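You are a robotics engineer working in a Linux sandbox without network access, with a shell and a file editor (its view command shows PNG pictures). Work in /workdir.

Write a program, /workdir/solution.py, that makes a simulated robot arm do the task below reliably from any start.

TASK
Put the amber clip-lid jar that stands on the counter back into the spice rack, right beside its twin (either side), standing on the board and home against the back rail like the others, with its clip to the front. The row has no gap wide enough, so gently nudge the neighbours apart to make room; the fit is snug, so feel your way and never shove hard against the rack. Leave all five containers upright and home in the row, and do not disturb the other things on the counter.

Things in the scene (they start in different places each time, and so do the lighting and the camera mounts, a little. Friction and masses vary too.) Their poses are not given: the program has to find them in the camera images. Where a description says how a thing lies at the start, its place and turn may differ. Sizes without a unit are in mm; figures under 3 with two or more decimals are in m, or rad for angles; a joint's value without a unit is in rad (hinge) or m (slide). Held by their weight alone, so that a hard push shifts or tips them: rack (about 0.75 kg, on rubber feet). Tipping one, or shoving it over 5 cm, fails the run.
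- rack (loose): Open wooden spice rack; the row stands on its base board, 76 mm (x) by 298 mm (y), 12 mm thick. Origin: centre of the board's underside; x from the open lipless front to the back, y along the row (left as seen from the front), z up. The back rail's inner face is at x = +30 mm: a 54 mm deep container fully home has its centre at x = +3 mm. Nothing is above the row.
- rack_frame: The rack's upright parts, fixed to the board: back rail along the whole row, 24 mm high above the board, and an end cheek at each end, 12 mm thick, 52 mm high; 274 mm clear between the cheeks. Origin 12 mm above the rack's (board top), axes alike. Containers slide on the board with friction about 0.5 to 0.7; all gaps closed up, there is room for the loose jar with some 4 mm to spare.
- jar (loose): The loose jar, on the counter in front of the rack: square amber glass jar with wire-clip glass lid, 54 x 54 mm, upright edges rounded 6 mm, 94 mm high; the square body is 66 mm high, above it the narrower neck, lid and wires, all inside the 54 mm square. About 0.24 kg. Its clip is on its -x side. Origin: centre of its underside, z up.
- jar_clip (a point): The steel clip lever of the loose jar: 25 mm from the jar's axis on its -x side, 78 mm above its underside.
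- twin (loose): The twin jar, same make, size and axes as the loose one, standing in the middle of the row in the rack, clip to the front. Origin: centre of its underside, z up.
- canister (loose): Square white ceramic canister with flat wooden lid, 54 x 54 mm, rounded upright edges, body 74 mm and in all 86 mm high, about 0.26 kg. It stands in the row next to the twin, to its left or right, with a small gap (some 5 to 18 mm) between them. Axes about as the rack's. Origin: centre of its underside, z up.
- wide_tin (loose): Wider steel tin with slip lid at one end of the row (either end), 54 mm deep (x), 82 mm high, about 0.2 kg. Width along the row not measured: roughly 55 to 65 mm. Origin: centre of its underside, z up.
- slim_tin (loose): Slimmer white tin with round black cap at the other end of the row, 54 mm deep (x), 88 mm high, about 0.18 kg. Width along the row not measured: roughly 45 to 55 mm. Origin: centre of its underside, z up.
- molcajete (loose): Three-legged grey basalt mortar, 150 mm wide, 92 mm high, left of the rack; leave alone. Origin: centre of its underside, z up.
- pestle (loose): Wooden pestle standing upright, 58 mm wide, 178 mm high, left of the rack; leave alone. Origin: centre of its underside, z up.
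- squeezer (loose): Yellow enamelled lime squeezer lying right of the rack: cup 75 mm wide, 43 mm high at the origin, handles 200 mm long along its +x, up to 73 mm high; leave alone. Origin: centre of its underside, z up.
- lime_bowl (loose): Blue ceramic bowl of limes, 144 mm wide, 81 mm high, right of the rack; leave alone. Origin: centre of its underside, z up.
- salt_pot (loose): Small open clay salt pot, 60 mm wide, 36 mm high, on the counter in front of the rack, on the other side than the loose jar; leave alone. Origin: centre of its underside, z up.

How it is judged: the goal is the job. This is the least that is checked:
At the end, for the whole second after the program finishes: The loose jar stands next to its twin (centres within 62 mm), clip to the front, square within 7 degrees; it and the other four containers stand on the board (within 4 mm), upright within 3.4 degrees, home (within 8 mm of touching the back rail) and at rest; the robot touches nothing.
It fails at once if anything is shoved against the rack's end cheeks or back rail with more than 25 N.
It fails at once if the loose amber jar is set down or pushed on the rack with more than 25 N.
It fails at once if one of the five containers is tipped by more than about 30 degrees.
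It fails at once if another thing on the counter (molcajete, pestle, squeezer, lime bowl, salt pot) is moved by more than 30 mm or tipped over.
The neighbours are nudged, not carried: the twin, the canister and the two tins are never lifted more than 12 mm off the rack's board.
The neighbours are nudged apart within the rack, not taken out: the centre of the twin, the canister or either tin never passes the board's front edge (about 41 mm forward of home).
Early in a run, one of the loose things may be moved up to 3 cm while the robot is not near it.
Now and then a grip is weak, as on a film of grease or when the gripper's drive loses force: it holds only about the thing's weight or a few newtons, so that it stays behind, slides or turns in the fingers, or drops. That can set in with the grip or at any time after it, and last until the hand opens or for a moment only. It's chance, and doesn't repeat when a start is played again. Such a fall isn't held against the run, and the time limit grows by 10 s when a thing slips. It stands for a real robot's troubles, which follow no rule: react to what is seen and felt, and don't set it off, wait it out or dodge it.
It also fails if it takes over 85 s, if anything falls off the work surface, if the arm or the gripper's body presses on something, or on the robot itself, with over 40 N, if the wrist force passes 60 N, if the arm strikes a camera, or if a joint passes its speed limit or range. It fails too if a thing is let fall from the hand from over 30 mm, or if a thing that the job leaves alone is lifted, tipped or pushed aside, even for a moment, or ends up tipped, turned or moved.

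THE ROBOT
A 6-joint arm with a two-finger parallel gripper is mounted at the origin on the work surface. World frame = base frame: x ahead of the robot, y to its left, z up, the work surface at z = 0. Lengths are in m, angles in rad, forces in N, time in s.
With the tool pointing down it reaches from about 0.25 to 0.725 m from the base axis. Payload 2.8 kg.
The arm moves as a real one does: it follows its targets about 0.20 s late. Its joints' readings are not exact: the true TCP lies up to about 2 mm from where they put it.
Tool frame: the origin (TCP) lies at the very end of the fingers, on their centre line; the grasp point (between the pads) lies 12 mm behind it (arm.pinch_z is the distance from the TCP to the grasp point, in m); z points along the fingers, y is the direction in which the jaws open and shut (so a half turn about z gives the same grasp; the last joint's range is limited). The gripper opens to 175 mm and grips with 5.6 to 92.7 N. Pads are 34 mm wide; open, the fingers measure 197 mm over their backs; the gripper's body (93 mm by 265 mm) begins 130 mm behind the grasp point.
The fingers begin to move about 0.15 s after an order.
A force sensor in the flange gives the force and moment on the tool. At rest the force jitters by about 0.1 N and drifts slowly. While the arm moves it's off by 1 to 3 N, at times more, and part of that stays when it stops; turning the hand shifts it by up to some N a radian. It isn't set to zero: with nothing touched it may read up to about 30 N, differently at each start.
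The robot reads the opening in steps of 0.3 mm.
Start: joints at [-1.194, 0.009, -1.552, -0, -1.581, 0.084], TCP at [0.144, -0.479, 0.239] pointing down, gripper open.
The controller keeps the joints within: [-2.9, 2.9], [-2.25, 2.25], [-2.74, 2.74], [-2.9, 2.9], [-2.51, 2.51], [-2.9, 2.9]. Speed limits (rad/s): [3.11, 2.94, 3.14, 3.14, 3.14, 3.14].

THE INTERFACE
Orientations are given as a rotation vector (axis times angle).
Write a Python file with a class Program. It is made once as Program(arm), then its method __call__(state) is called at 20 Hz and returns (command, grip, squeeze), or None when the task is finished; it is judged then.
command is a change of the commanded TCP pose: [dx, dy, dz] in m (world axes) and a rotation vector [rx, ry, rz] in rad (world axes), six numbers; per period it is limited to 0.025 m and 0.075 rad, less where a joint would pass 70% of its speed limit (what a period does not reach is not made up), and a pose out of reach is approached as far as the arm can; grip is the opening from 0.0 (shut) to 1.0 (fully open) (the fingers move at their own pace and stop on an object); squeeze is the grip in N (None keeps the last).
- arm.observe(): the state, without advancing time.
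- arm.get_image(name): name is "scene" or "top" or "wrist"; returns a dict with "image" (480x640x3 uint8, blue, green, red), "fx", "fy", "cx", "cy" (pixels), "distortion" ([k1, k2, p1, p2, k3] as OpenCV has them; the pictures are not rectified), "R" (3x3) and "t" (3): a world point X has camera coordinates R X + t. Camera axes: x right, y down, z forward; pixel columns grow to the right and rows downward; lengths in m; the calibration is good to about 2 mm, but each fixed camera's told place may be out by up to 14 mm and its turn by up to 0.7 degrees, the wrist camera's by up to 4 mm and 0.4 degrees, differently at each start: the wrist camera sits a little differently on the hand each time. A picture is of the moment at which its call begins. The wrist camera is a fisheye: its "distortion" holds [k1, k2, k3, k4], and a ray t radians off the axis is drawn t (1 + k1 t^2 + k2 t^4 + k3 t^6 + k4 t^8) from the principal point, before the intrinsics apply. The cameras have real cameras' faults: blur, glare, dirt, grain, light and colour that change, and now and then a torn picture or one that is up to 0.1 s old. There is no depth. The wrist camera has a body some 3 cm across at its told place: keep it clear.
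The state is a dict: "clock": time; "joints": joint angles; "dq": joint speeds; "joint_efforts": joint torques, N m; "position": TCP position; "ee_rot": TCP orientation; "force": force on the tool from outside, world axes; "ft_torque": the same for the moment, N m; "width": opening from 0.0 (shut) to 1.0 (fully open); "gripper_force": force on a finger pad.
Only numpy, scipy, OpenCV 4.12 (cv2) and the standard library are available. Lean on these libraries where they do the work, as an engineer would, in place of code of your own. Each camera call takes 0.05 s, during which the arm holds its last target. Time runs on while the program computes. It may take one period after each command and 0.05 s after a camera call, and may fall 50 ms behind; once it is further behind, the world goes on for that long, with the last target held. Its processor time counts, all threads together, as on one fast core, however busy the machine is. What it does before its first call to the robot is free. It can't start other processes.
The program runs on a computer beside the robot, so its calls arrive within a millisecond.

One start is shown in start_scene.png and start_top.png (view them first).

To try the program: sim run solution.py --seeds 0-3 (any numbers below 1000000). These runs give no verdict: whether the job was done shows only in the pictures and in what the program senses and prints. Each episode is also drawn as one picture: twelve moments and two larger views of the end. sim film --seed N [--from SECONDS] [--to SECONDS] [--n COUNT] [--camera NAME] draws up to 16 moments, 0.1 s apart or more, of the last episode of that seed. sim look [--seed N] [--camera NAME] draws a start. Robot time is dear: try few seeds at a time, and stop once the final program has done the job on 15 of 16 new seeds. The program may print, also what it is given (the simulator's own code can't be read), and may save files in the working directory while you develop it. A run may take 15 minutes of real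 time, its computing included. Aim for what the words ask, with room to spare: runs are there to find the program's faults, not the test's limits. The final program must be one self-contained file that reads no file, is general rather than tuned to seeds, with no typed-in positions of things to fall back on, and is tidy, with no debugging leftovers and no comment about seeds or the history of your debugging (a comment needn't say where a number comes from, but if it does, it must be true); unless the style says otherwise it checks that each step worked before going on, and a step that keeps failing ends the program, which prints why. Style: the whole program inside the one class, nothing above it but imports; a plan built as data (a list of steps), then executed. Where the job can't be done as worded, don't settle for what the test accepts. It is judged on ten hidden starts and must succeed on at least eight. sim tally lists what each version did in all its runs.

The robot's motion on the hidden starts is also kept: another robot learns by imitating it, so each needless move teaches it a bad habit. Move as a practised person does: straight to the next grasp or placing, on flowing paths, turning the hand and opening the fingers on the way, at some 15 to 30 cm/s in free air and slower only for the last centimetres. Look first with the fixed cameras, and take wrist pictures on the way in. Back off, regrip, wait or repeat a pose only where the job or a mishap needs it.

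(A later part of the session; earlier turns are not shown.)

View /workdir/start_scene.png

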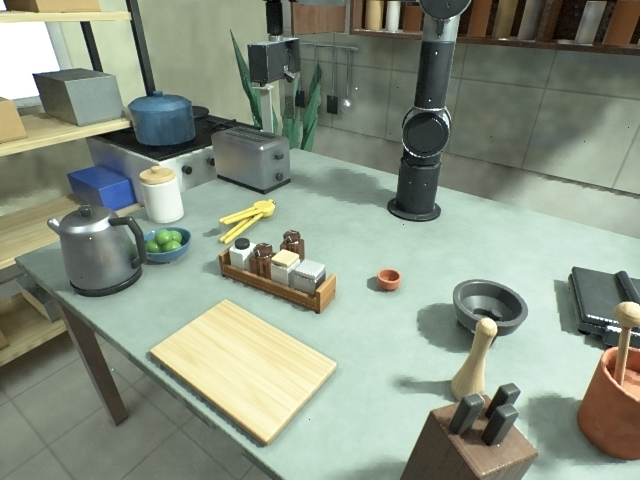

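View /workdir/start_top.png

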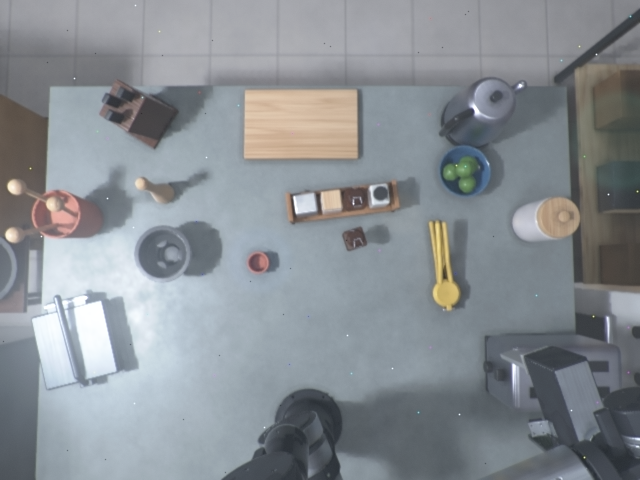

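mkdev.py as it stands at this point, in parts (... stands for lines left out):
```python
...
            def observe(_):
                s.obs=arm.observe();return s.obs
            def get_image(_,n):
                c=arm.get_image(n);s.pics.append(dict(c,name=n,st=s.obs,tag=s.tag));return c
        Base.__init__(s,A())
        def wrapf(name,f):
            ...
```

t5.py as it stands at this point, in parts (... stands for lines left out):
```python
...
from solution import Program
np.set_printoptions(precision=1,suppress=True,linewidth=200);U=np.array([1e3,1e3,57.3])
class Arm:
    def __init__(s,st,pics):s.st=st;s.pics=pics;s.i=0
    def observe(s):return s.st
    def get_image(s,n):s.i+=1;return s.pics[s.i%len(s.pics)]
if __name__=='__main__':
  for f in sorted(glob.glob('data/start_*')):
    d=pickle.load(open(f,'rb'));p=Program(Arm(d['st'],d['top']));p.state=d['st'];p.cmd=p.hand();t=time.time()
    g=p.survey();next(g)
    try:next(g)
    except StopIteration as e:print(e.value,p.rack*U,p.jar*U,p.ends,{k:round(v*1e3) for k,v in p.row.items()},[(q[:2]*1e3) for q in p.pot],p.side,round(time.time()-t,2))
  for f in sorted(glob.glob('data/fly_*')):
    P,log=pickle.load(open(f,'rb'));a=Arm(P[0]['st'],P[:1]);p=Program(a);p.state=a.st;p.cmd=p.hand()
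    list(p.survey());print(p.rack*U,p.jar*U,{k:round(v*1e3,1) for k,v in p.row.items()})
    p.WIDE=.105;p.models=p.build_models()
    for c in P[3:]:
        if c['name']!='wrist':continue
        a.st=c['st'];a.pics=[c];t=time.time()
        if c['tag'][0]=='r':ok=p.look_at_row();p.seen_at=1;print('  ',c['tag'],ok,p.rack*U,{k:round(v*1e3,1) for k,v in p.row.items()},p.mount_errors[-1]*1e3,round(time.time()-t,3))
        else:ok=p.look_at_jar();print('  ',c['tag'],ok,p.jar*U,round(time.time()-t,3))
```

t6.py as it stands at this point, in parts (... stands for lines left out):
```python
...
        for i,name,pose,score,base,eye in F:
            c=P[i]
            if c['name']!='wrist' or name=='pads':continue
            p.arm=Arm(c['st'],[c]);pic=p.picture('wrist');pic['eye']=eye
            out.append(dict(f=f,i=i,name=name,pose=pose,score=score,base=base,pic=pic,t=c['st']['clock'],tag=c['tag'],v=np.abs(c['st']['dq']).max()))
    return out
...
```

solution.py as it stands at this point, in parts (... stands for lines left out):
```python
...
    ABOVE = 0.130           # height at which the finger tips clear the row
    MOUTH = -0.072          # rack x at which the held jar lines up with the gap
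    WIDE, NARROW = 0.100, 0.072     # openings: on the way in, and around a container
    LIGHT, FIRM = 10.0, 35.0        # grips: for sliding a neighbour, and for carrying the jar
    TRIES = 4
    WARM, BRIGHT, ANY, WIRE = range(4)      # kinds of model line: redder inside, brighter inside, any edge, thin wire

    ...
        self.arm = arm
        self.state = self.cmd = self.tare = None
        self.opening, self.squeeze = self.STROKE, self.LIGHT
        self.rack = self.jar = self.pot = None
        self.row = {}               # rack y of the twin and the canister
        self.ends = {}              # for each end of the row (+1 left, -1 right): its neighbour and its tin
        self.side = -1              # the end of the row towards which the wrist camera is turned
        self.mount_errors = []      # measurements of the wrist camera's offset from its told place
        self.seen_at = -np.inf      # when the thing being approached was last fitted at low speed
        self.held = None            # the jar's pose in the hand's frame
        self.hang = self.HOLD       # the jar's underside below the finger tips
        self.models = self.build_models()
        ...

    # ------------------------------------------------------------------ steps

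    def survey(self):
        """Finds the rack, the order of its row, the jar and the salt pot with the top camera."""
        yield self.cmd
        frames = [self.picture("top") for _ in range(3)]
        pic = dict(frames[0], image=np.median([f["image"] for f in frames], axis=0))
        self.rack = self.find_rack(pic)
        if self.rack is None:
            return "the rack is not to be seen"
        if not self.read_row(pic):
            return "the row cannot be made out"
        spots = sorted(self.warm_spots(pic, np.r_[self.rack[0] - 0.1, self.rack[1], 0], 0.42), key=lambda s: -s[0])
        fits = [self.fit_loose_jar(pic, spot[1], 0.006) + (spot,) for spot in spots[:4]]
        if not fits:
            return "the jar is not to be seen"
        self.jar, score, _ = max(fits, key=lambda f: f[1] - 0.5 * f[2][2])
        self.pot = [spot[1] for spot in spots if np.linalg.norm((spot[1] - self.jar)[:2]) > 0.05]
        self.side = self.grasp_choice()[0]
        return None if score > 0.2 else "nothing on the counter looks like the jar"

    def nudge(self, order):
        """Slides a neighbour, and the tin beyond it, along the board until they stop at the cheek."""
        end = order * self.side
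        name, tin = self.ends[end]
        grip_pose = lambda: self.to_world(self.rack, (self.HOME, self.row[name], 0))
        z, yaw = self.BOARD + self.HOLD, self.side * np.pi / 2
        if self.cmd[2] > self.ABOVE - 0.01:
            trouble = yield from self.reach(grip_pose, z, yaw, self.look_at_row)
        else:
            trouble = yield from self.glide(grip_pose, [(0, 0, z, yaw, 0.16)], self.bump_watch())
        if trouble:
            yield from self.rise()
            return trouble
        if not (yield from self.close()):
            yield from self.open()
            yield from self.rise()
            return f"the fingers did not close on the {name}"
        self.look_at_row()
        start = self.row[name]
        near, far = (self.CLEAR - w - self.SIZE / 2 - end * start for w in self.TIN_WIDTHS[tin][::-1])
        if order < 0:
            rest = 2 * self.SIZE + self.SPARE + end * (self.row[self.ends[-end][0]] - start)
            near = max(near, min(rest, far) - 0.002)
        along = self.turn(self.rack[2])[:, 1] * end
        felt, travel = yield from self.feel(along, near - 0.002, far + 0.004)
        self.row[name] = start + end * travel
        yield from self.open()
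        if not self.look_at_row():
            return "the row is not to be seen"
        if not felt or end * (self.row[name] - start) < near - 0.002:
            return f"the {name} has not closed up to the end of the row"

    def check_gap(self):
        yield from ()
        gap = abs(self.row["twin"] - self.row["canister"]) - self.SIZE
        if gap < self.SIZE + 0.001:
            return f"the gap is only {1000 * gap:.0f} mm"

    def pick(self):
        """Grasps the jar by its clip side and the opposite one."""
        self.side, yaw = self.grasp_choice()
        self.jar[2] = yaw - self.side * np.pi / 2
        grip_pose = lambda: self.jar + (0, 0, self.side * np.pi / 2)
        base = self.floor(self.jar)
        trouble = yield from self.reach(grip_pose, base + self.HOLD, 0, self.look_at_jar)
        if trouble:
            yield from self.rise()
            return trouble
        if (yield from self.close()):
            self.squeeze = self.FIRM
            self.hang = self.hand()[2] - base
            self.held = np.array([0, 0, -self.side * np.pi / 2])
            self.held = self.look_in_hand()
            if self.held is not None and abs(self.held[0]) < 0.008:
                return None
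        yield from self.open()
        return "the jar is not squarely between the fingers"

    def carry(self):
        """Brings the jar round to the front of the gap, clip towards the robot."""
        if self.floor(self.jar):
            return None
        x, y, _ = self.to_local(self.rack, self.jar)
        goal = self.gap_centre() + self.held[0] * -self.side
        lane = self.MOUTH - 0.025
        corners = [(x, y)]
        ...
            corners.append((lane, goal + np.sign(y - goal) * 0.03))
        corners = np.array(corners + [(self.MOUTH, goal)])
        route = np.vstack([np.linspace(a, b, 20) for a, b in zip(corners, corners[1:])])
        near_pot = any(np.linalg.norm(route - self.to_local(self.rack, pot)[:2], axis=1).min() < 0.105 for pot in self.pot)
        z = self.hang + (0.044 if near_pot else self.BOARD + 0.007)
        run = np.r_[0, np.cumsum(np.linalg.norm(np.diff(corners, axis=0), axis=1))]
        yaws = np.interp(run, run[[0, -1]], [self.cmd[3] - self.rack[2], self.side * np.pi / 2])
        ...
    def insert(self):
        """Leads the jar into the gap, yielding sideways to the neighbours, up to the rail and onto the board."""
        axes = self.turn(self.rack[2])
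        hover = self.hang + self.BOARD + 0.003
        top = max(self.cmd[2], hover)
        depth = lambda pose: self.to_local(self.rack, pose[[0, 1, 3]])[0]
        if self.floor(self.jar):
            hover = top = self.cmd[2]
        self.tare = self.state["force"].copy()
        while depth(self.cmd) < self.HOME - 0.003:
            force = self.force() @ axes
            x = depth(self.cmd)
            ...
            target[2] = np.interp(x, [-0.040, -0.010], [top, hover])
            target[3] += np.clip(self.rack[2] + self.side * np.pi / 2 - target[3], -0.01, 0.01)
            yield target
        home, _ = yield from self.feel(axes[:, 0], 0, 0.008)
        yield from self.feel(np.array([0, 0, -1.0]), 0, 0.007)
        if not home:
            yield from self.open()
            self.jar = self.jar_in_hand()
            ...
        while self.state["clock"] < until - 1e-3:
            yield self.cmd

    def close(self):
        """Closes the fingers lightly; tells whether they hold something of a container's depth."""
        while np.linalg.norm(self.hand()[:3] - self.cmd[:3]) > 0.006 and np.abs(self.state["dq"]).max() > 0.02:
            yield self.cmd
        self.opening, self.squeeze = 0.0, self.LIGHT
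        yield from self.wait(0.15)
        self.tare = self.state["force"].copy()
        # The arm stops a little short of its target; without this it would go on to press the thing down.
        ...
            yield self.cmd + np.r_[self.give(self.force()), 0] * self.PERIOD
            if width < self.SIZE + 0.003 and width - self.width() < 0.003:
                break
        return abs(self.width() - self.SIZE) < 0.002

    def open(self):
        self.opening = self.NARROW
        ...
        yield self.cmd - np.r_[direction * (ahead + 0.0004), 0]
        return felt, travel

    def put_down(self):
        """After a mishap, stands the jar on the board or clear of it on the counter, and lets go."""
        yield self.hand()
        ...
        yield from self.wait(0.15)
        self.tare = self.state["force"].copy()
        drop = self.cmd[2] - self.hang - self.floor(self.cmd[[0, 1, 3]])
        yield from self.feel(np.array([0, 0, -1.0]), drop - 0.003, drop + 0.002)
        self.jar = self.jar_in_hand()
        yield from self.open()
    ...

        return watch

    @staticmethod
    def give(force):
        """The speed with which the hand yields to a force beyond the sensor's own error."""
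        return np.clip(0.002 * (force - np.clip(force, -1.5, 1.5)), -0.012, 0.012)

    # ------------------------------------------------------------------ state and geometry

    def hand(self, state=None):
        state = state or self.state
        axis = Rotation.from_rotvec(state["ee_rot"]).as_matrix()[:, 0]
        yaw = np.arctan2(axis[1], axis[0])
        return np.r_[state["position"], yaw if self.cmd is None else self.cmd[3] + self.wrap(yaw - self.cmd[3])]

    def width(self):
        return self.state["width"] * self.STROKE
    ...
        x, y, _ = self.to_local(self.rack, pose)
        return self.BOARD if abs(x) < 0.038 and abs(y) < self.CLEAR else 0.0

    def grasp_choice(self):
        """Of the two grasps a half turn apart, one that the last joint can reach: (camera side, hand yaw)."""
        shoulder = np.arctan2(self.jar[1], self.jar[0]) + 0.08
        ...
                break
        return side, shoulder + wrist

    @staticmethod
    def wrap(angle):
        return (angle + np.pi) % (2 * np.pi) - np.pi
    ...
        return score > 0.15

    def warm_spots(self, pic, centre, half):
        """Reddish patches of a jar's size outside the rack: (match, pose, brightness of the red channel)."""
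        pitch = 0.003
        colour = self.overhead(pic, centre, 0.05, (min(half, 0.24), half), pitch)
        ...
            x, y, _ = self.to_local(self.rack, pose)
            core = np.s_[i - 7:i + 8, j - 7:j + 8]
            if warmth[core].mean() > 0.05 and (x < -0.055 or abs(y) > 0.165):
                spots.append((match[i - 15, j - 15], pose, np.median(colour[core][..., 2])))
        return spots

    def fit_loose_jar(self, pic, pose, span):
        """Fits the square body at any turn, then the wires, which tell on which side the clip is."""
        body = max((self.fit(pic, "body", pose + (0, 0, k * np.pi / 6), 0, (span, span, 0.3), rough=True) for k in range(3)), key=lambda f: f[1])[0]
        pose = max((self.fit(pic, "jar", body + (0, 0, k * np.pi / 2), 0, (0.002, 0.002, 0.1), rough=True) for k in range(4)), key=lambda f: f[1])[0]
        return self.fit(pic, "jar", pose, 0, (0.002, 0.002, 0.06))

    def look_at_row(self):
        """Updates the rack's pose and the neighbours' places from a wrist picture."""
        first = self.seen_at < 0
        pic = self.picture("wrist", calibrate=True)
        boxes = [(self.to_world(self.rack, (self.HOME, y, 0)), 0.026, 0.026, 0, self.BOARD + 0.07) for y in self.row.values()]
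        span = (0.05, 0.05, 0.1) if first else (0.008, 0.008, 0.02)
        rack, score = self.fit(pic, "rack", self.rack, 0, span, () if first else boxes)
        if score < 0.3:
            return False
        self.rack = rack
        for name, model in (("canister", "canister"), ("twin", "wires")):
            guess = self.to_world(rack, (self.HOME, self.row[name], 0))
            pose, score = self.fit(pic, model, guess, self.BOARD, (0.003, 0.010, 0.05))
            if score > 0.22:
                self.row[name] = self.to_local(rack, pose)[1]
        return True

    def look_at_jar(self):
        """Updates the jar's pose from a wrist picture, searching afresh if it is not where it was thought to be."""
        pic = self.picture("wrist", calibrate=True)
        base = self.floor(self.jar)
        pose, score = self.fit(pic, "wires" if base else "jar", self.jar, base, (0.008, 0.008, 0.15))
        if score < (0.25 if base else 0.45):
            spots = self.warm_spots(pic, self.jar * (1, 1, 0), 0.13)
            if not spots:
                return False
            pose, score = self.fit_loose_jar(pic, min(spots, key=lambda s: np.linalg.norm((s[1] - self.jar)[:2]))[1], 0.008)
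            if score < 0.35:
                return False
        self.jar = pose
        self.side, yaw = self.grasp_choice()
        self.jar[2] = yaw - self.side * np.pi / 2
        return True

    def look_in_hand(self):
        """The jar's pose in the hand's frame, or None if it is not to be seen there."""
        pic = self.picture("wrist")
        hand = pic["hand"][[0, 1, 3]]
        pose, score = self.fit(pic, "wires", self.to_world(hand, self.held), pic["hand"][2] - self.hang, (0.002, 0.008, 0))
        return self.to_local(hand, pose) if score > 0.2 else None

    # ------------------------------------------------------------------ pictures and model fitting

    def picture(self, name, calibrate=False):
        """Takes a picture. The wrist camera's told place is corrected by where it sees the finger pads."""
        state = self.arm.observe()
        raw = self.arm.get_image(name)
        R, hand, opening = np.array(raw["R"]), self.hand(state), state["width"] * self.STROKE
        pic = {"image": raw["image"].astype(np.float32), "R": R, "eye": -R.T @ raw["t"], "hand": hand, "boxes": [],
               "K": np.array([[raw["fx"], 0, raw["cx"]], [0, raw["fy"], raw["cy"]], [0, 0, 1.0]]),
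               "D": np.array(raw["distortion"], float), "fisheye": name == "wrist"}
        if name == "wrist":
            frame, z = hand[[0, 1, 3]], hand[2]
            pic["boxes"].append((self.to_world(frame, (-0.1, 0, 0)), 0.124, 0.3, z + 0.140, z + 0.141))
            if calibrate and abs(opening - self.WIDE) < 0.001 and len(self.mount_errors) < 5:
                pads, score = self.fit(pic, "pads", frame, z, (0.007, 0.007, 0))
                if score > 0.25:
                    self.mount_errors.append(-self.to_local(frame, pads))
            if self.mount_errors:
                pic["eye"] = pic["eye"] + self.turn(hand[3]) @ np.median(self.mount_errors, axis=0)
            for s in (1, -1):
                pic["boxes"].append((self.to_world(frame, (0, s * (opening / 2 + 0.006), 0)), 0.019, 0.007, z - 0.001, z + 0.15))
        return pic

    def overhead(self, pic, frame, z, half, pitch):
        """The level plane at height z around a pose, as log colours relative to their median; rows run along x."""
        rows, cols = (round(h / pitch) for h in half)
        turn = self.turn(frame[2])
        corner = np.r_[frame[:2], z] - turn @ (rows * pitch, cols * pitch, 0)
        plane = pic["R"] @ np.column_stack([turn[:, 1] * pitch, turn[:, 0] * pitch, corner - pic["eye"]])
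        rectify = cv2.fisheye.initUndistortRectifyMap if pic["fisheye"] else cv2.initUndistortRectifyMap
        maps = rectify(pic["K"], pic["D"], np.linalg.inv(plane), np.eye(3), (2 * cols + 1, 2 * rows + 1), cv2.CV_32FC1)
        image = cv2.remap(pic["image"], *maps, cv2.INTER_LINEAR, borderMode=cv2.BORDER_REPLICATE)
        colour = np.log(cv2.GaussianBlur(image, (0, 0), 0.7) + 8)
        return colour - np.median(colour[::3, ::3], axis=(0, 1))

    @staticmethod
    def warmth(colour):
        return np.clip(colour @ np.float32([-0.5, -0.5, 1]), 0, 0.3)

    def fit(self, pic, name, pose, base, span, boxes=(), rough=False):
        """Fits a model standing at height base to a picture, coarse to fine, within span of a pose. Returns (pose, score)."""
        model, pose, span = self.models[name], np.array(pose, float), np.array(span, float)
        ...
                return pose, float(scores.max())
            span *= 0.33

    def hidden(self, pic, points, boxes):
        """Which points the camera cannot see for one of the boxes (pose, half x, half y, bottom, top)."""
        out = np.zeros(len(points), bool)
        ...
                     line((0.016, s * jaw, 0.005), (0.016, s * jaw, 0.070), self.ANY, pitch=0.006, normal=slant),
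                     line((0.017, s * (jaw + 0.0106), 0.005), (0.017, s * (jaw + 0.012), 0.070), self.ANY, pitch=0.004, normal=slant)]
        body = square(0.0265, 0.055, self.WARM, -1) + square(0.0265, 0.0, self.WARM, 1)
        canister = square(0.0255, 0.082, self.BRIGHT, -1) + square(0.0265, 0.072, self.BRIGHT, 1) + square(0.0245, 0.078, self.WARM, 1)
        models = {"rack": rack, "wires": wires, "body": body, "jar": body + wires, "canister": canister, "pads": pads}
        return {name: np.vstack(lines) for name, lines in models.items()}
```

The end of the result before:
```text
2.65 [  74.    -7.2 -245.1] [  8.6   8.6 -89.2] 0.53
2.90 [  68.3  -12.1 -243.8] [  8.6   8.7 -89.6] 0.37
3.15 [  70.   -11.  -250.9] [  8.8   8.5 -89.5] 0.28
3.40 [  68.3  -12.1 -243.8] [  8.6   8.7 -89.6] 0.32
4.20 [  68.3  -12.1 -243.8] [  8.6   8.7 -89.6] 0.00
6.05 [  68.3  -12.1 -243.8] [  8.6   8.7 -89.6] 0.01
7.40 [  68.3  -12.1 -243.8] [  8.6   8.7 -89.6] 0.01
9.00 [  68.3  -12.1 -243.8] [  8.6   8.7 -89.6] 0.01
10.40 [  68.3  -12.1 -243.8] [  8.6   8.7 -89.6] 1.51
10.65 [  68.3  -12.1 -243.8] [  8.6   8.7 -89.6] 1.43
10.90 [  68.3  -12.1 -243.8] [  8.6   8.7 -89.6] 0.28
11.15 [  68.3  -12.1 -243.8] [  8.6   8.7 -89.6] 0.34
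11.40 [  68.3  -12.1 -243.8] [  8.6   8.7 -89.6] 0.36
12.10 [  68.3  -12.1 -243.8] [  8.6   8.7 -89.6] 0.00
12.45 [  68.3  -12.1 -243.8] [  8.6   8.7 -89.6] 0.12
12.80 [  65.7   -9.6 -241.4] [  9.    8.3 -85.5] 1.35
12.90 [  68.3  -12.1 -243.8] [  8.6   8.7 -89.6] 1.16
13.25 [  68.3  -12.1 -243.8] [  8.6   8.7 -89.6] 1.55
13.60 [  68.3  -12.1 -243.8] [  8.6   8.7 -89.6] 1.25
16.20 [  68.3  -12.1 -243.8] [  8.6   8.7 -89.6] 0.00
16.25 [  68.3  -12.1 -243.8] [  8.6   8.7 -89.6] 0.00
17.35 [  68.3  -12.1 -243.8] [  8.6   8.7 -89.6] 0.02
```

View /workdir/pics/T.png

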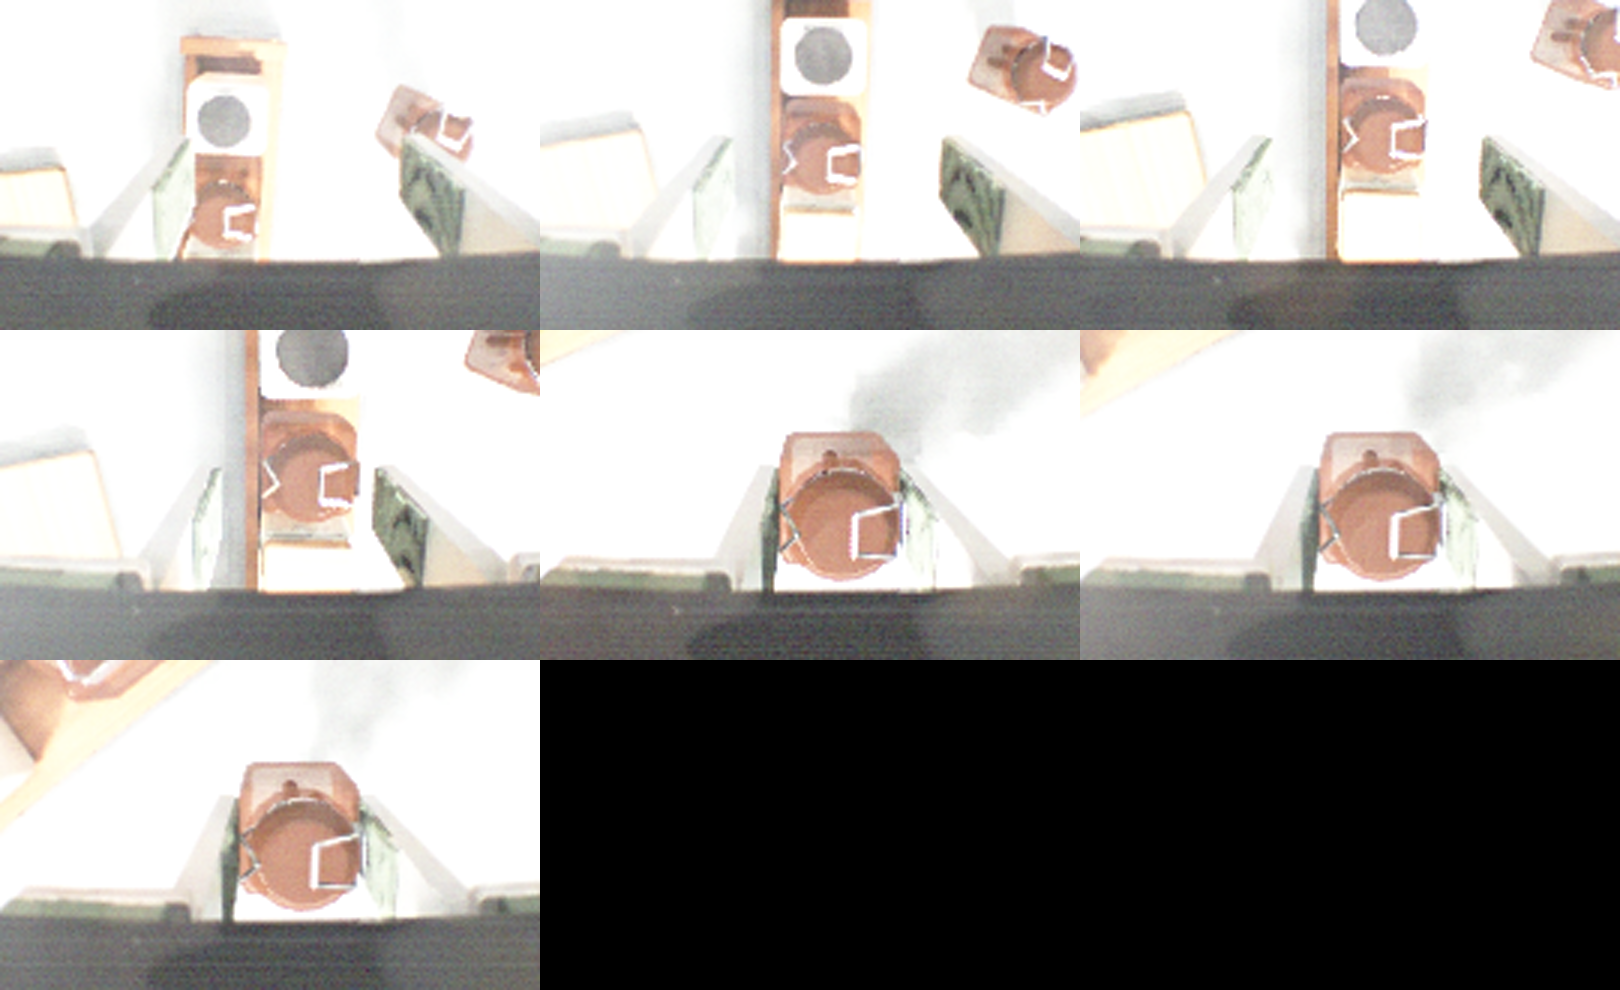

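```bash
cd /workdir; python3 - <<'E'
s=open('solution.py').read()
def rep(a,b):
    global s
    assert s.count(a)==1,a
    s=s.replace(a,b)
def block(a,b,new):
    global s
    i=s.index(a);j=s.index(b,i);s=s[:i]+new+s[j:]
rep("    LIGHT, FIRM = 10.0, 35.0        # grips: for sliding a neighbour, and for carrying the jar\n",
    "    TOUCH, LIGHT, FIRM = 5.6, 10.0, 35.0    # grips: while closing, for sliding a neighbour, for carrying the jar\n")
rep("self.rack = self.jar = self.pot = None","self.rack = self.jar = None\n        self.clutter = []           # small things on the counter, such as the salt pot")
rep("        self.mount_errors = []  ","        self.mount = None           # the hand's place and x axis in the wrist camera's frame\n        self.mount_errors = []  ")
rep("        self.seen_at = -np.inf      # when the thing being approached was last fitted at low speed\n","        self.rack_doubt = 0.05      # how far the rack may be from where it is thought to be\n")
block("    def survey","    def check_gap",'''    def survey(self):
        """Finds the rack, the order of its row, the jar and the salt pot with the top camera."""
        yield self.cmd
        self.picture("wrist")
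        frames = [self.picture("top") for _ in range(3)]
        pic = dict(frames[0], image=np.median([f["image"] for f in frames], axis=0))
        self.rack = self.find_rack(pic)
        if self.rack is None:
            return "the rack is not to be seen"
        if not self.read_row(pic):
            return "the row cannot be made out"
        spots = sorted(self.warm_spots(pic, np.r_[self.rack[0] - 0.1, self.rack[1], 0], 0.45), key=lambda s: s[1])
        fits = [(*self.fit_loose_jar(pic, pose, 0.006), light) for pose, light in spots[:3]]
        if not fits:
            return "the jar is not to be seen"
        self.jar, score, _ = max(fits, key=lambda f: f[1] - 0.5 * f[2])
        self.clutter = [pose for pose, _ in spots if np.linalg.norm((pose - self.jar)[:2]) > 0.05]
        self.choose_grasp()
        return None if score > 0.2 else "nothing on the counter looks like the jar"

    def nudge(self, order):
        """Slides a neighbour, and the tin beyond it, along the board until they stop at the cheek."""
        end = order * self.side
        name, tin = self.ends[end]
        grip_pose = lambda: self.to_world(self.rack, (self.HOME - 0.0005, self.row[name], self.side * np.pi / 2))
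        z = self.BOARD + self.HOLD
        if self.cmd[2] > self.ABOVE - 0.01:
            trouble = yield from self.reach(grip_pose, z, self.look_at_rack)
        else:
            trouble = yield from self.glide(grip_pose, [(0, 0, z, 0, 0.17)], self.bump_watch())
        if not trouble and not (yield from self.close(self.LIGHT)):
            trouble = f"the fingers did not close on the {name}"
        if trouble:
            yield from self.open()
            yield from self.rise()
            return trouble
        self.look_at_row(self.picture("wrist"))
        start = self.row[name]
        near, far = (self.CLEAR - width - self.SIZE / 2 - end * start for width in self.TIN_WIDTHS[tin][::-1])
        expected = near
        if order < 0:
            rest = 2 * self.SIZE + self.SPARE + end * (self.row[self.ends[-end][0]] - start)
            expected = np.clip(rest - 0.002, near, far - 0.002)
        felt, travel = yield from self.feel(self.turn(self.rack[2])[:, 1] * end, expected - 0.002, max(far, 0) + 0.005)
        self.row[name] = start + end * travel * (1.0 if felt else 0.5)
        yield from self.open()
        seen = name in self.look_at_row(self.picture("wrist"))
        if not felt and not seen:
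            yield from self.rise()
        if not felt or end * (self.row[name] - start) < near - 0.004:
            return f"the {name} has not closed up to the end of the row"

''')
block("    def pick","    def carry",'''    def pick(self):
        """Grasps the jar by its clip side and the opposite one."""
        self.choose_grasp()
        base = self.floor(self.jar)
        trouble = yield from self.reach(lambda: self.jar + (0, 0, self.side * np.pi / 2), base + self.HOLD, self.look_at_jar)
        if trouble:
            yield from self.rise()
            return trouble
        if (yield from self.close(self.FIRM)):
            self.hang = self.hand()[2] - base
            self.held = np.array([0, 0, -self.side * np.pi / 2])
            pose = self.look_in_hand()
            if pose is None:
                pose = self.look_in_hand()
            if pose is not None and abs(pose[0]) < 0.007:
                self.held[0] = pose[0]
                return None
        yield from self.open()
        return "the jar is not squarely between the fingers"

''')
rep("self.gap_centre() + self.held[0] * -self.side","self.gap_centre() - self.side * self.held[0]")
rep("near_pot = any(np.linalg.norm(route - self.to_local(self.rack, pot)[:2], axis=1).min() < 0.105 for pot in self.pot)","crowded = any(np.linalg.norm(route - self.to_local(self.rack, c)[:2], axis=1).min() < 0.11 for c in self.clutter)")
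rep("if near_pot","if crowded")
rep("hover = self.hang + self.BOARD + 0.003","hover = self.hang + self.BOARD + 0.0025")
rep("while depth(self.cmd) < self.HOME - 0.003","while depth(self.cmd) < self.HOME - 0.0035")
rep("""        home, _ = yield from self.feel(axes[:, 0], 0, 0.008)
        yield from self.feel(np.array([0, 0, -1.0]), 0, 0.007)
""","""        yield from self.feel(self.DOWN, 0, 0.006, ease=0.001)
        yield from self.wait(0.1)
        home, _ = yield from self.feel(axes[:, 0], 0, 0.009, ease=0)
""")
rep("self.feel(np.array([0, 0, -1.0]), drop","self.feel(self.DOWN, drop")
rep("    TRIES = 4\n","    DOWN = np.array([0, 0, -1.0])\n    TRIES = 4\n")
rep("""        self.look_at_row()
        for _ in range(2):
            pose, score = self.fit(self.picture("wrist"), "wires", self.jar, self.BOARD, (0.005, 0.005, 0.15))
""","""        for _ in range(3):
            pic = self.picture("wrist")
            self.look_at_row(pic)
            pose, score = self.fit(pic, "wires", self.jar, self.BOARD, (0.005, 0.008, 0.15))
""")
block("    def reach","    def rise",'''    def reach(self, frame, z, look):
        """Goes over a container and down around it, correcting the aim with wrist pictures on the way."""
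        x, y, yaw = self.to_local(frame(), self.cmd[[0, 1, 3]])
        low, far, top = self.cmd[2] < self.ABOVE - 0.005, np.hypot(x, y), self.ABOVE + 0.035
        part = lambda share, height, speed: (share * x, share * y, height, share * yaw, speed)
        stops = [part(1, self.ABOVE, 0.24)] if low else []
        if far > 0.35:
            stops.append(part(0.7, max(self.cmd[2], top), 0.26))
        elif low and far > 0.05:
            stops.append(part(0.75, top, 0.24))
        stops += [part(min(0.025 / far, 0.2), top, 0.25), part(0, self.ABOVE - 0.005, 0.16), part(0, z + 0.012, 0.16), part(0, z, 0.08)]
        bump, last, aimed = self.bump_watch(), self.state["clock"], False

        def watch():
            nonlocal last, aimed
            now, height = self.state["clock"], self.hand()[2]
            off = np.linalg.norm(self.hand()[:2] - frame()[:2])
            if aimed and off < 0.006:
                self.opening = self.NARROW
            elif not aimed and self.cmd[2] > self.ABOVE:
                self.opening = self.WIDE
            if off < 0.09 and height > self.ABOVE - 0.01 and now > last + 0.19:
                last = now
                aimed |= look()
            if not aimed and self.cmd[2] < min(height - 0.01, self.ABOVE - 0.01):
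                return "the wrist camera does not find it"
            return bump()

        return (yield from self.glide(frame, stops, watch))

''')
rep("def close(self):","def close(self, squeeze):")
rep("0.0, self.LIGHT\n        yield from self.wait(0.15)","0.0, self.TOUCH\n        yield from self.wait(0.15)")
rep("        return abs(self.width() - self.SIZE) < 0.002\n","        self.squeeze = squeeze\n        return abs(self.width() - self.SIZE) < 0.002\n")
block("    def feel","    def put_down",'''    def feel(self, direction, free, limit, ease=0.0004):
        """Moves briskly for the free distance, creeps on until the resistance jumps, and eases off. Returns (felt, travel)."""
        start, aside, pushes = self.cmd.copy(), np.zeros(3), []
        felt, speed, sent, travel = False, 0.0, 0.0, 0.0
        while travel < limit and sent < limit + 0.01:
            force = self.force()
            push = -force @ direction
            across = force + push * direction
            pushes.append(push)
            jump = push - np.median(pushes[-8:]) if travel > free - 0.002 else 0
            felt = jump > 2.5 or push > 6.0 + 0.6 * np.linalg.norm(across)
            if felt:
                break
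            speed = min(speed + 0.02, np.clip(5 * (free - sent), 0.010, 0.07))
            sent += speed * self.PERIOD
            aside = np.clip(aside + self.give(across) * self.PERIOD, (-0.003, -0.003, -0.0005), (0.003, 0.003, 0.0008))
            yield start + np.r_[direction * sent + aside, 0]
            travel = (self.hand() - start)[:3] @ direction
        yield start + np.r_[direction * (travel - ease) + aside, 0]
        return felt, travel

''')
rep("""    def hand(self, state=None):
        state = state or self.state
        axis = Rotation.from_rotvec(state["ee_rot"]).as_matrix()[:, 0]
        yaw = np.arctan2(axis[1], axis[0])
        return np.r_[state["position"], yaw if self.cmd is None else self.cmd[3] + self.wrap(yaw - self.cmd[3])]
""","""    def hand(self):
        return self.hand_pose(self.state["position"], Rotation.from_rotvec(self.state["ee_rot"]).apply((1, 0, 0)))

    def hand_pose(self, position, x_axis):
        yaw = np.arctan2(x_axis[1], x_axis[0])
        return np.r_[position, yaw if self.cmd is None else self.cmd[3] + self.wrap(yaw - self.cmd[3])]
""")
block("    def grasp_choice","    @staticmethod\n    def wrap",'''    def choose_grasp(self):
        """Of the two grasps a half turn apart, takes one from which the last joint can turn straight to the rack."""
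        shoulder = np.arctan2(self.jar[1], self.jar[0]) + 0.08
        for side in (self.side, -self.side):
            wrist = self.wrap(self.jar[2] + side * np.pi / 2 - shoulder)
            yaw = shoulder + wrist - side * np.pi / 2
            if abs(wrist) < 2.7 and abs(yaw - self.rack[2]) < np.pi + 0.3:
                break
        self.side, self.jar[2] = side, yaw

''')
rep("(match, pose, brightness of the red channel)","(pose, brightness of the red channel)")
rep("spots.append((match[i - 15, j - 15], pose,","spots.append((pose,")
block("    def fit_loose_jar","    def overhead",'''    def fit_loose_jar(self, pic, pose, span):
        """Fits the square body at any turn, then the wires, which tell on which side the clip is."""
        body, _ = self.fit(pic, "body", pose, 0, (span, span, np.pi / 4))
        quarters = [self.fit(pic, "wires", body + (0, 0, k * np.pi / 2), 0, (0.002, 0.002, 0)) for k in range(4)]
        return self.fit(pic, "jar", max(quarters, key=lambda f: f[1])[0], 0, (0.002, 0.002, 0.1))

    def look_at_rack(self):
        """Updates the rack's pose and its row from above."""
        pic = self.picture("wrist", calibrate=True)
        doubt = self.rack_doubt
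        rack, score = self.fit(pic, "rack", self.rack, 0, (doubt, doubt, 2 * doubt))
        self.rack_doubt = 0.012 if score > 0.4 else 0.05
        if score > 0.4:
            self.rack = rack
            self.look_at_row(pic)
        return score > 0.4

    def look_at_row(self, pic):
        """Updates the places of the twin and the canister, and names those that were seen."""
        seen = []
        for name, model, other in (("twin", "wires", "canister"), ("canister", "canister", "twin")):
            guess, beside = (self.to_world(self.rack, (self.HOME, self.row[n], 0)) for n in (name, other))
            boxes = [(beside, 0.025, 0.025, 0, self.BOARD + 0.075)]
            pose, score = self.fit(pic, model, guess, self.BOARD, (0.003, 0.024, 0), boxes, needed=0.6)
            if score > 0.25:
                self.row[name] = self.to_local(self.rack, pose)[1]
                seen.append(name)
        return seen

    def look_at_jar(self):
        """Updates the jar's pose from a wrist picture, searching afresh if it is not where it was thought to be."""
        pic = self.picture("wrist", calibrate=True)
        base = self.floor(self.jar)
        pose, score = self.fit(pic, "wires" if base else "jar", self.jar, base, (0.008, 0.008, 0.15), needed=0.7)
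        if score < (0.25 if base else 0.48):
            spots = [spot for spot, _ in self.warm_spots(pic, self.jar * (1, 1, 0), 0.13)]
            if not spots:
                return False
            pose, score = self.fit_loose_jar(pic, min(spots, key=lambda s: np.linalg.norm((s - self.jar)[:2])), 0.008)
            if score < 0.4:
                return False
        self.jar = pose
        self.choose_grasp()
        return True

    def look_in_hand(self):
        """The jar's pose in the hand's frame, or None if it is not to be seen there."""
        pic = self.picture("wrist")
        hand = pic["hand"][[0, 1, 3]]
        pose, score = self.fit(pic, "wires", self.to_world(hand, self.held), pic["hand"][2] - self.hang, (0.002, 0.008, 0))
        return self.to_local(hand, pose) if score > 0.18 else None

    # ------------------------------------------------------------------ pictures and model fitting

    def picture(self, name, calibrate=False):
        """Takes a picture. The wrist camera's told place is corrected by where it sees the finger pads."""
        raw = self.arm.get_image(name)
        R, t = np.array(raw["R"]), np.array(raw["t"])
        pic = {"image": raw["image"].astype(np.float32), "R": R, "eye": -R.T @ t, "boxes": [],
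               "K": np.array([[raw["fx"], 0, raw["cx"]], [0, raw["fy"], raw["cy"]], [0, 0, 1.0]]),
               "D": np.array(raw["distortion"], float), "fisheye": name == "wrist"}
        if name != "wrist":
            return pic
        # A late picture comes with the camera's pose of its own moment, so the hand's pose is taken from that.
        if self.mount is None:
            self.mount = R @ self.state["position"] + t, R @ self.turn(self.hand()[3])[:, 0]
        hand = pic["hand"] = self.hand_pose(R.T @ (self.mount[0] - t), R.T @ self.mount[1])
        frame, z = hand[[0, 1, 3]], hand[2]
        pic["boxes"].append((self.to_world(frame, (-0.1, 0, 0)), 0.124, 0.3, z + 0.140, z + 0.141))
        if calibrate and abs(self.width() - self.WIDE) < 0.001 and len(self.mount_errors) < 5:
            pads, score = self.fit(pic, "pads", frame, z, (0.007, 0.007, 0))
            if score > 0.25:
                self.mount_errors.append(-self.to_local(frame, pads))
        if self.mount_errors:
            pic["eye"] = pic["eye"] + self.turn(hand[3]) @ np.median(self.mount_errors, axis=0)
        for s in (1, -1):
            finger = self.to_world(frame, (0, s * (self.width() / 2 + 0.006), 0))
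            pic["boxes"].append((finger, 0.019, 0.007, z - 0.001, z + 0.15))
        return pic

''')
block("    def fit(self","    def hidden",'''    def fit(self, pic, name, pose, base, span, boxes=(), needed=0.25):
        """Fits a model standing at height base to a picture, coarse to fine, within span of a pose.

        Returns (pose, score); the score is 0 if less than the needed share of the model is in view.
        """
        model, pose, span = self.models[name], np.array(pose, float), np.array(span, float)
        facing = ((self.to_local(pose, pic["eye"])[:2] - model[:, :2]) * model[:, 4:6]).sum(1)
        model = model[model[:, 3] * facing >= 0]
        pixel = np.linalg.norm(pic["eye"] - np.r_[pose[:2], base + model[:, 2].mean()]) / pic["K"][0, 0]
        gain = np.column_stack([model[:, 4:6], model[:, 0] * model[:, 5] - model[:, 1] * model[:, 4]])
        scale = np.abs(gain).max(0)
        while True:
            turn = self.turn(pose[2])
            points = model[:, :3] @ turn.T + np.r_[pose[:2], base]
            normals = model[:, 4:6] @ turn[:, :2].T
            seen = ~self.hidden(pic, points + 0.001 * normals, boxes)
            if seen.mean() < needed:
                return pose, 0.0
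            extent = (2 * span * scale)[span > 0]
            step = max(0.2 * pixel, (extent.prod() / 600) ** (1 / len(extent)))
            pitch = max(0.325 * pixel, 0.25 * step)
            n = int(((np.abs(gain) @ span).max() + 4 * pixel) / pitch) + 4
            across = points[seen, None] + pitch * np.arange(-n, n + 1)[:, None] * normals[seen, None]
            table = self.responses(self.sample(pic, across), model[seen, 6].astype(int))
            axes = [np.linspace(-s, s, 2 * int(np.ceil(s * k / step)) + 1) for s, k in zip(span, scale)]
            moves = np.stack(np.meshgrid(*axes), -1).reshape(-1, 3)
            cols = np.float32(moves @ gain[seen].T / pitch + n)
            rows = np.tile(np.arange(len(table), dtype=np.float32), (len(moves), 1))
            scores = cv2.remap(table, cols, rows, cv2.INTER_LINEAR).mean(1)
            pose = self.to_world(pose, moves[scores.argmax()])
            if step <= 0.2 * pixel:
                return pose, float(scores.max())
            span = np.minimum(span, 1.4 * step / scale)

''')
rep("""        canister = square(0.0255, 0.082, self.BRIGHT, -1) + square(0.0265, 0.072, self.BRIGHT, 1) + square(0.0245, 0.078, self.WARM, 1)
""","""        canister = square(0.0245, 0.086, self.ANY, -1) + square(0.0245, 0.086, self.BRIGHT, 1)
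        canister += square(0.0245, 0.076, self.WARM, 1) + square(0.0265, 0.0, self.BRIGHT, 1)
""")
open('solution.py','w').write(s)
d=open('mkdev.py').read()
d=d.replace("c=arm.get_image(n);s.pics.append(dict(c,name=n,st=s.obs,tag=s.tag))","c=arm.get_image(n);s.pics.append(dict(c,name=n,st=s.state,tag=s.tag))")
open('mkdev.py','w').write(d)
t=open('t5.py').read()
t=t.replace("def __init__(s,st,pics):s.st=st;s.pics=pics;s.i=0","def __init__(s,st,pics,w=None):s.st=st;s.pics=pics;s.i=0;s.w=w").replace("s.i+=1;return s.pics[s.i%len(s.pics)]","s.i+=1;return s.w if n=='wrist' and s.w else s.pics[s.i%len(s.pics)]")
t=t.replace("Arm(d['st'],d['top'])","Arm(d['st'],d['top'],d['wrist'][0])").replace("p.pot","p.clutter").replace("Arm(P[0]['st'],P[:1])","Arm(P[0]['st'],P[:1],P[2])").replace("a.st=c['st'];a.pics=[c]","p.state=c['st'];a.w=c").replace("p.look_at_row()","p.look_at_rack()")
open('t5.py','w').write(t)
t=open('t6.py').read()
t=t.replace("p.arm=Arm(c['st'],[c]);","p.state=c['st'];p.mount=None;p.arm=Arm(c['st'],[c]);")
open('t6.py','w').write(t)
E
OMP_NUM_THREADS=1 python3 t5.py | sed 's/np.float64//g'
```

```text
None [ 662.4 -164.7    1.8] [ 468.2   12.2 -102.9] {1: ('twin', 'wide'), -1: ('canister', 'slim')} {'canister': -35, 'twin': 31} [array([ 526.4, -200.7]), array([ 511.4, -464.7])] 1 0.58
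None [621.6 180.    9.7] [511.8  -1.5  29.7] {1: ('twin', 'wide'), -1: ('canister', 'slim')} {'canister': -35, 'twin': 31} [array([380.6, 186. ]), array([638.6, 456. ])] -1 0.34
None [ 590.6 -106.9  -10. ] [557.7 185.2  82.8] {1: ('canister', 'slim'), -1: ('twin', 'wide')} {'canister': 35, 'twin': -31} [array([ 403.6, -166.9]), array([ 553.6, -343.9])] -1 0.47
None [600.7 -83.  -12. ] [ 434.3 -139.2   59.4] {1: ('canister', 'wide'), -1: ('twin', 'slim')} {'canister': 33, 'twin': -32} [array([455.7, 157. ]), array([ 578.7, -443. ]), array([ 398.7, -431. ])] -1 0.5
None [562.4 -96.2 -10. ] [544.4 118.2  -7.1] {1: ('twin', 'slim'), -1: ('canister', 'wide')} {'canister': -32, 'twin': 34} [array([ 435.4, -168.2]), array([ 507.4, -372.2])] -1 0.48
None [562.8  87.8  -5.3] [ 448.8 -205.2   90. ] {1: ('canister', 'wide'), -1: ('twin', 'slim')} {'canister': 36, 'twin': -29} [array([441.8, 165.8]), array([645.8, 387.8])] -1 0.45
None [ 618.1 -103.9   -3. ] [448.1 113.4  53.2] {1: ('canister', 'slim'), -1: ('twin', 'wide')} {'canister': 37, 'twin': -28} [array([ 389.1, -184.9]), array([ 575.1, -367.9])] -1 0.3
None [651.5 111.3  -5.5] [544.3 -99.8  16.9] {1: ('twin', 'wide'), -1: ('canister', 'slim')} {'canister': -32, 'twin': 34} [array([647.5, 336.3]), array([455.5, 153.3])] -1 0.47
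[ 662.4 -164.7    1.8] [ 468.2   12.2 -102.9] {'canister': (-34.7), 'twin': (30.8)}
   r22 True [ 662.7 -150.4    0.9] {'canister': (-38.8), 'twin': (30.8)} [ 0.3  0.2 -0. ] 0.045
   r17 True [ 659.8 -154.4    0.9] {'canister': (-35.4), 'twin': (35.6)} [ 0.3  0.2 -0. ] 0.056
   r13 True [ 659.9 -154.9    0.9] {'canister': (-34.7), 'twin': (35.9)} [-0. -0. -0.] 0.057
   r06 True [ 659.3 -155.5    0.9] {'canister': (-34.0), 'twin': (35.9)} [ 0.6  0.5 -0. ] 0.045
   j17 True [ 488.4   13.4 -102.9] 0.073
   j12 True [ 488.    13.5 -102.9] 0.02
[600.7 -83.  -12. ] [ 434.3 -139.2   59.4] {'canister': (33.0), 'twin': (-32.5)}
   r22 True [595.5 -84.  -11.7] {'canister': (33.0), 'twin': (-27.7)} [ 3.2  1.9 -0. ] 0.044
   r17 True [593.2 -84.1 -11.7] {'canister': (30.3), 'twin': (-29.1)} [ 3.2  1.4 -0. ] 0.045
   r13 True [592.7 -84.  -11.7] {'canister': (30.3), 'twin': (-29.1)} [ 2.5  1.4 -0. ] 0.042
   r06 True [591.9 -84.9 -12. ] {'canister': (30.3), 'twin': (-27.7)} [ 2.5  1.4 -0. ] 0.029
   j17 True [ 429.9 -157.8   58.4] 0.053
   j12 True [ 429.9 -157.8   58.4] 0.015
[ 590.6 -106.9  -10. ] [557.7 185.2  82.8] {'canister': (34.7), 'twin': (-30.8)}
   r22 True [ 579.4 -108.6  -10.2] {'canister': (34.0), 'twin': (-32.1)} [ 3.5  0.9 -0. ] 0.049
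   r17 True [ 577.2 -107.7  -10.4] {'canister': (33.7), 'twin': (-33.9)} [ 3.5  0.9 -0. ] 0.055
   r13 True [ 577.2 -107.7  -10.4] {'canister': (33.7), 'twin': (-34.2)} [ 3.5  0.9 -0. ] 0.066
   r06 True [ 577.1 -108.2  -10.4] {'canister': (33.7), 'twin': (-34.2)} [ 3.5  0.9 -0. ] 0.067
   j17 True [559.2 190.4  82.8] 0.043
   j12 True [559.1 190.   81.7] 0.015
[621.6 180.    9.7] [511.8  -1.5  29.7] {'canister': (-34.7), 'twin': (30.8)}
   r22 True [634.1 161.9   9.7] {'canister': (-36.1), 'twin': (35.6)} [ 2.2 -2.4 -0. ] 0.065
   r17 True [632.9 162.2   9.4] {'canister': (-35.4), 'twin': (33.5)} [ 2.2 -2.6 -0. ] 0.045
   r13 True [633.3 162.8   9.7] {'canister': (-35.4), 'twin': (32.8)} [ 2.2 -2.6 -0. ] 0.037
   r06 True [633.4 162.3   9.7] {'canister': (-35.4), 'twin': (32.6)} [ 1.9 -2.8 -0. ] 0.039
   j17 True [544.7 -31.3  29.3] 0.077
   j12 True [545.1 -31.1  30.4] 0.022
[562.4 -96.2 -10. ] [544.4 118.2  -7.1] {'canister': (-31.8), 'twin': (33.7)}
   r22 True [576.3 -95.7 -10.5] {'canister': (-36.6), 'twin': (33.7)} [-0.6  0.5 -0. ] 0.058
   r17 True [573.5 -98.1 -10.1] {'canister': (-33.9), 'twin': (34.4)} [-0.6  0.5 -0. ] 0.055
   r13 True [573.5 -98.1 -10.1] {'canister': (-33.9), 'twin': (34.4)} [-0.6  0.5 -0. ] 0.044
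   r06 True [572.9 -98.5 -10.4] {'canister': (-33.9), 'twin': (34.4)} [-0.6  0.  -0. ] 0.04
   j17 True [570.6 108.3  -5.3] 0.064
   j12 True [570.6 108.3  -5.3] 0.017
[562.8  87.8  -5.3] [ 448.8 -205.2   90. ] {'canister': (36.5), 'twin': (-29.0)}
   r22 True [564.5  89.9  -6.1] {'canister': (35.8), 'twin': (-30.1)} [-1.9  1.4 -0. ] 0.073
   r17 True [562.1  90.1  -5.9] {'canister': (36.5), 'twin': (-30.8)} [-1.9  1.4 -0. ] 0.054
   r13 True [561.8  90.2  -6.1] {'canister': (36.5), 'twin': (-31.4)} [-1.9  1.4 -0. ] 0.062
   r06 True [561.7  89.6  -6.3] {'canister': (36.5), 'twin': (-31.4)} [-1.9  1.4 -0. ] 0.046
   j17 True [ 424.8 -194.6   90. ] 0.075
   j12 True [ 424.8 -194.6   90. ] 0.023
```

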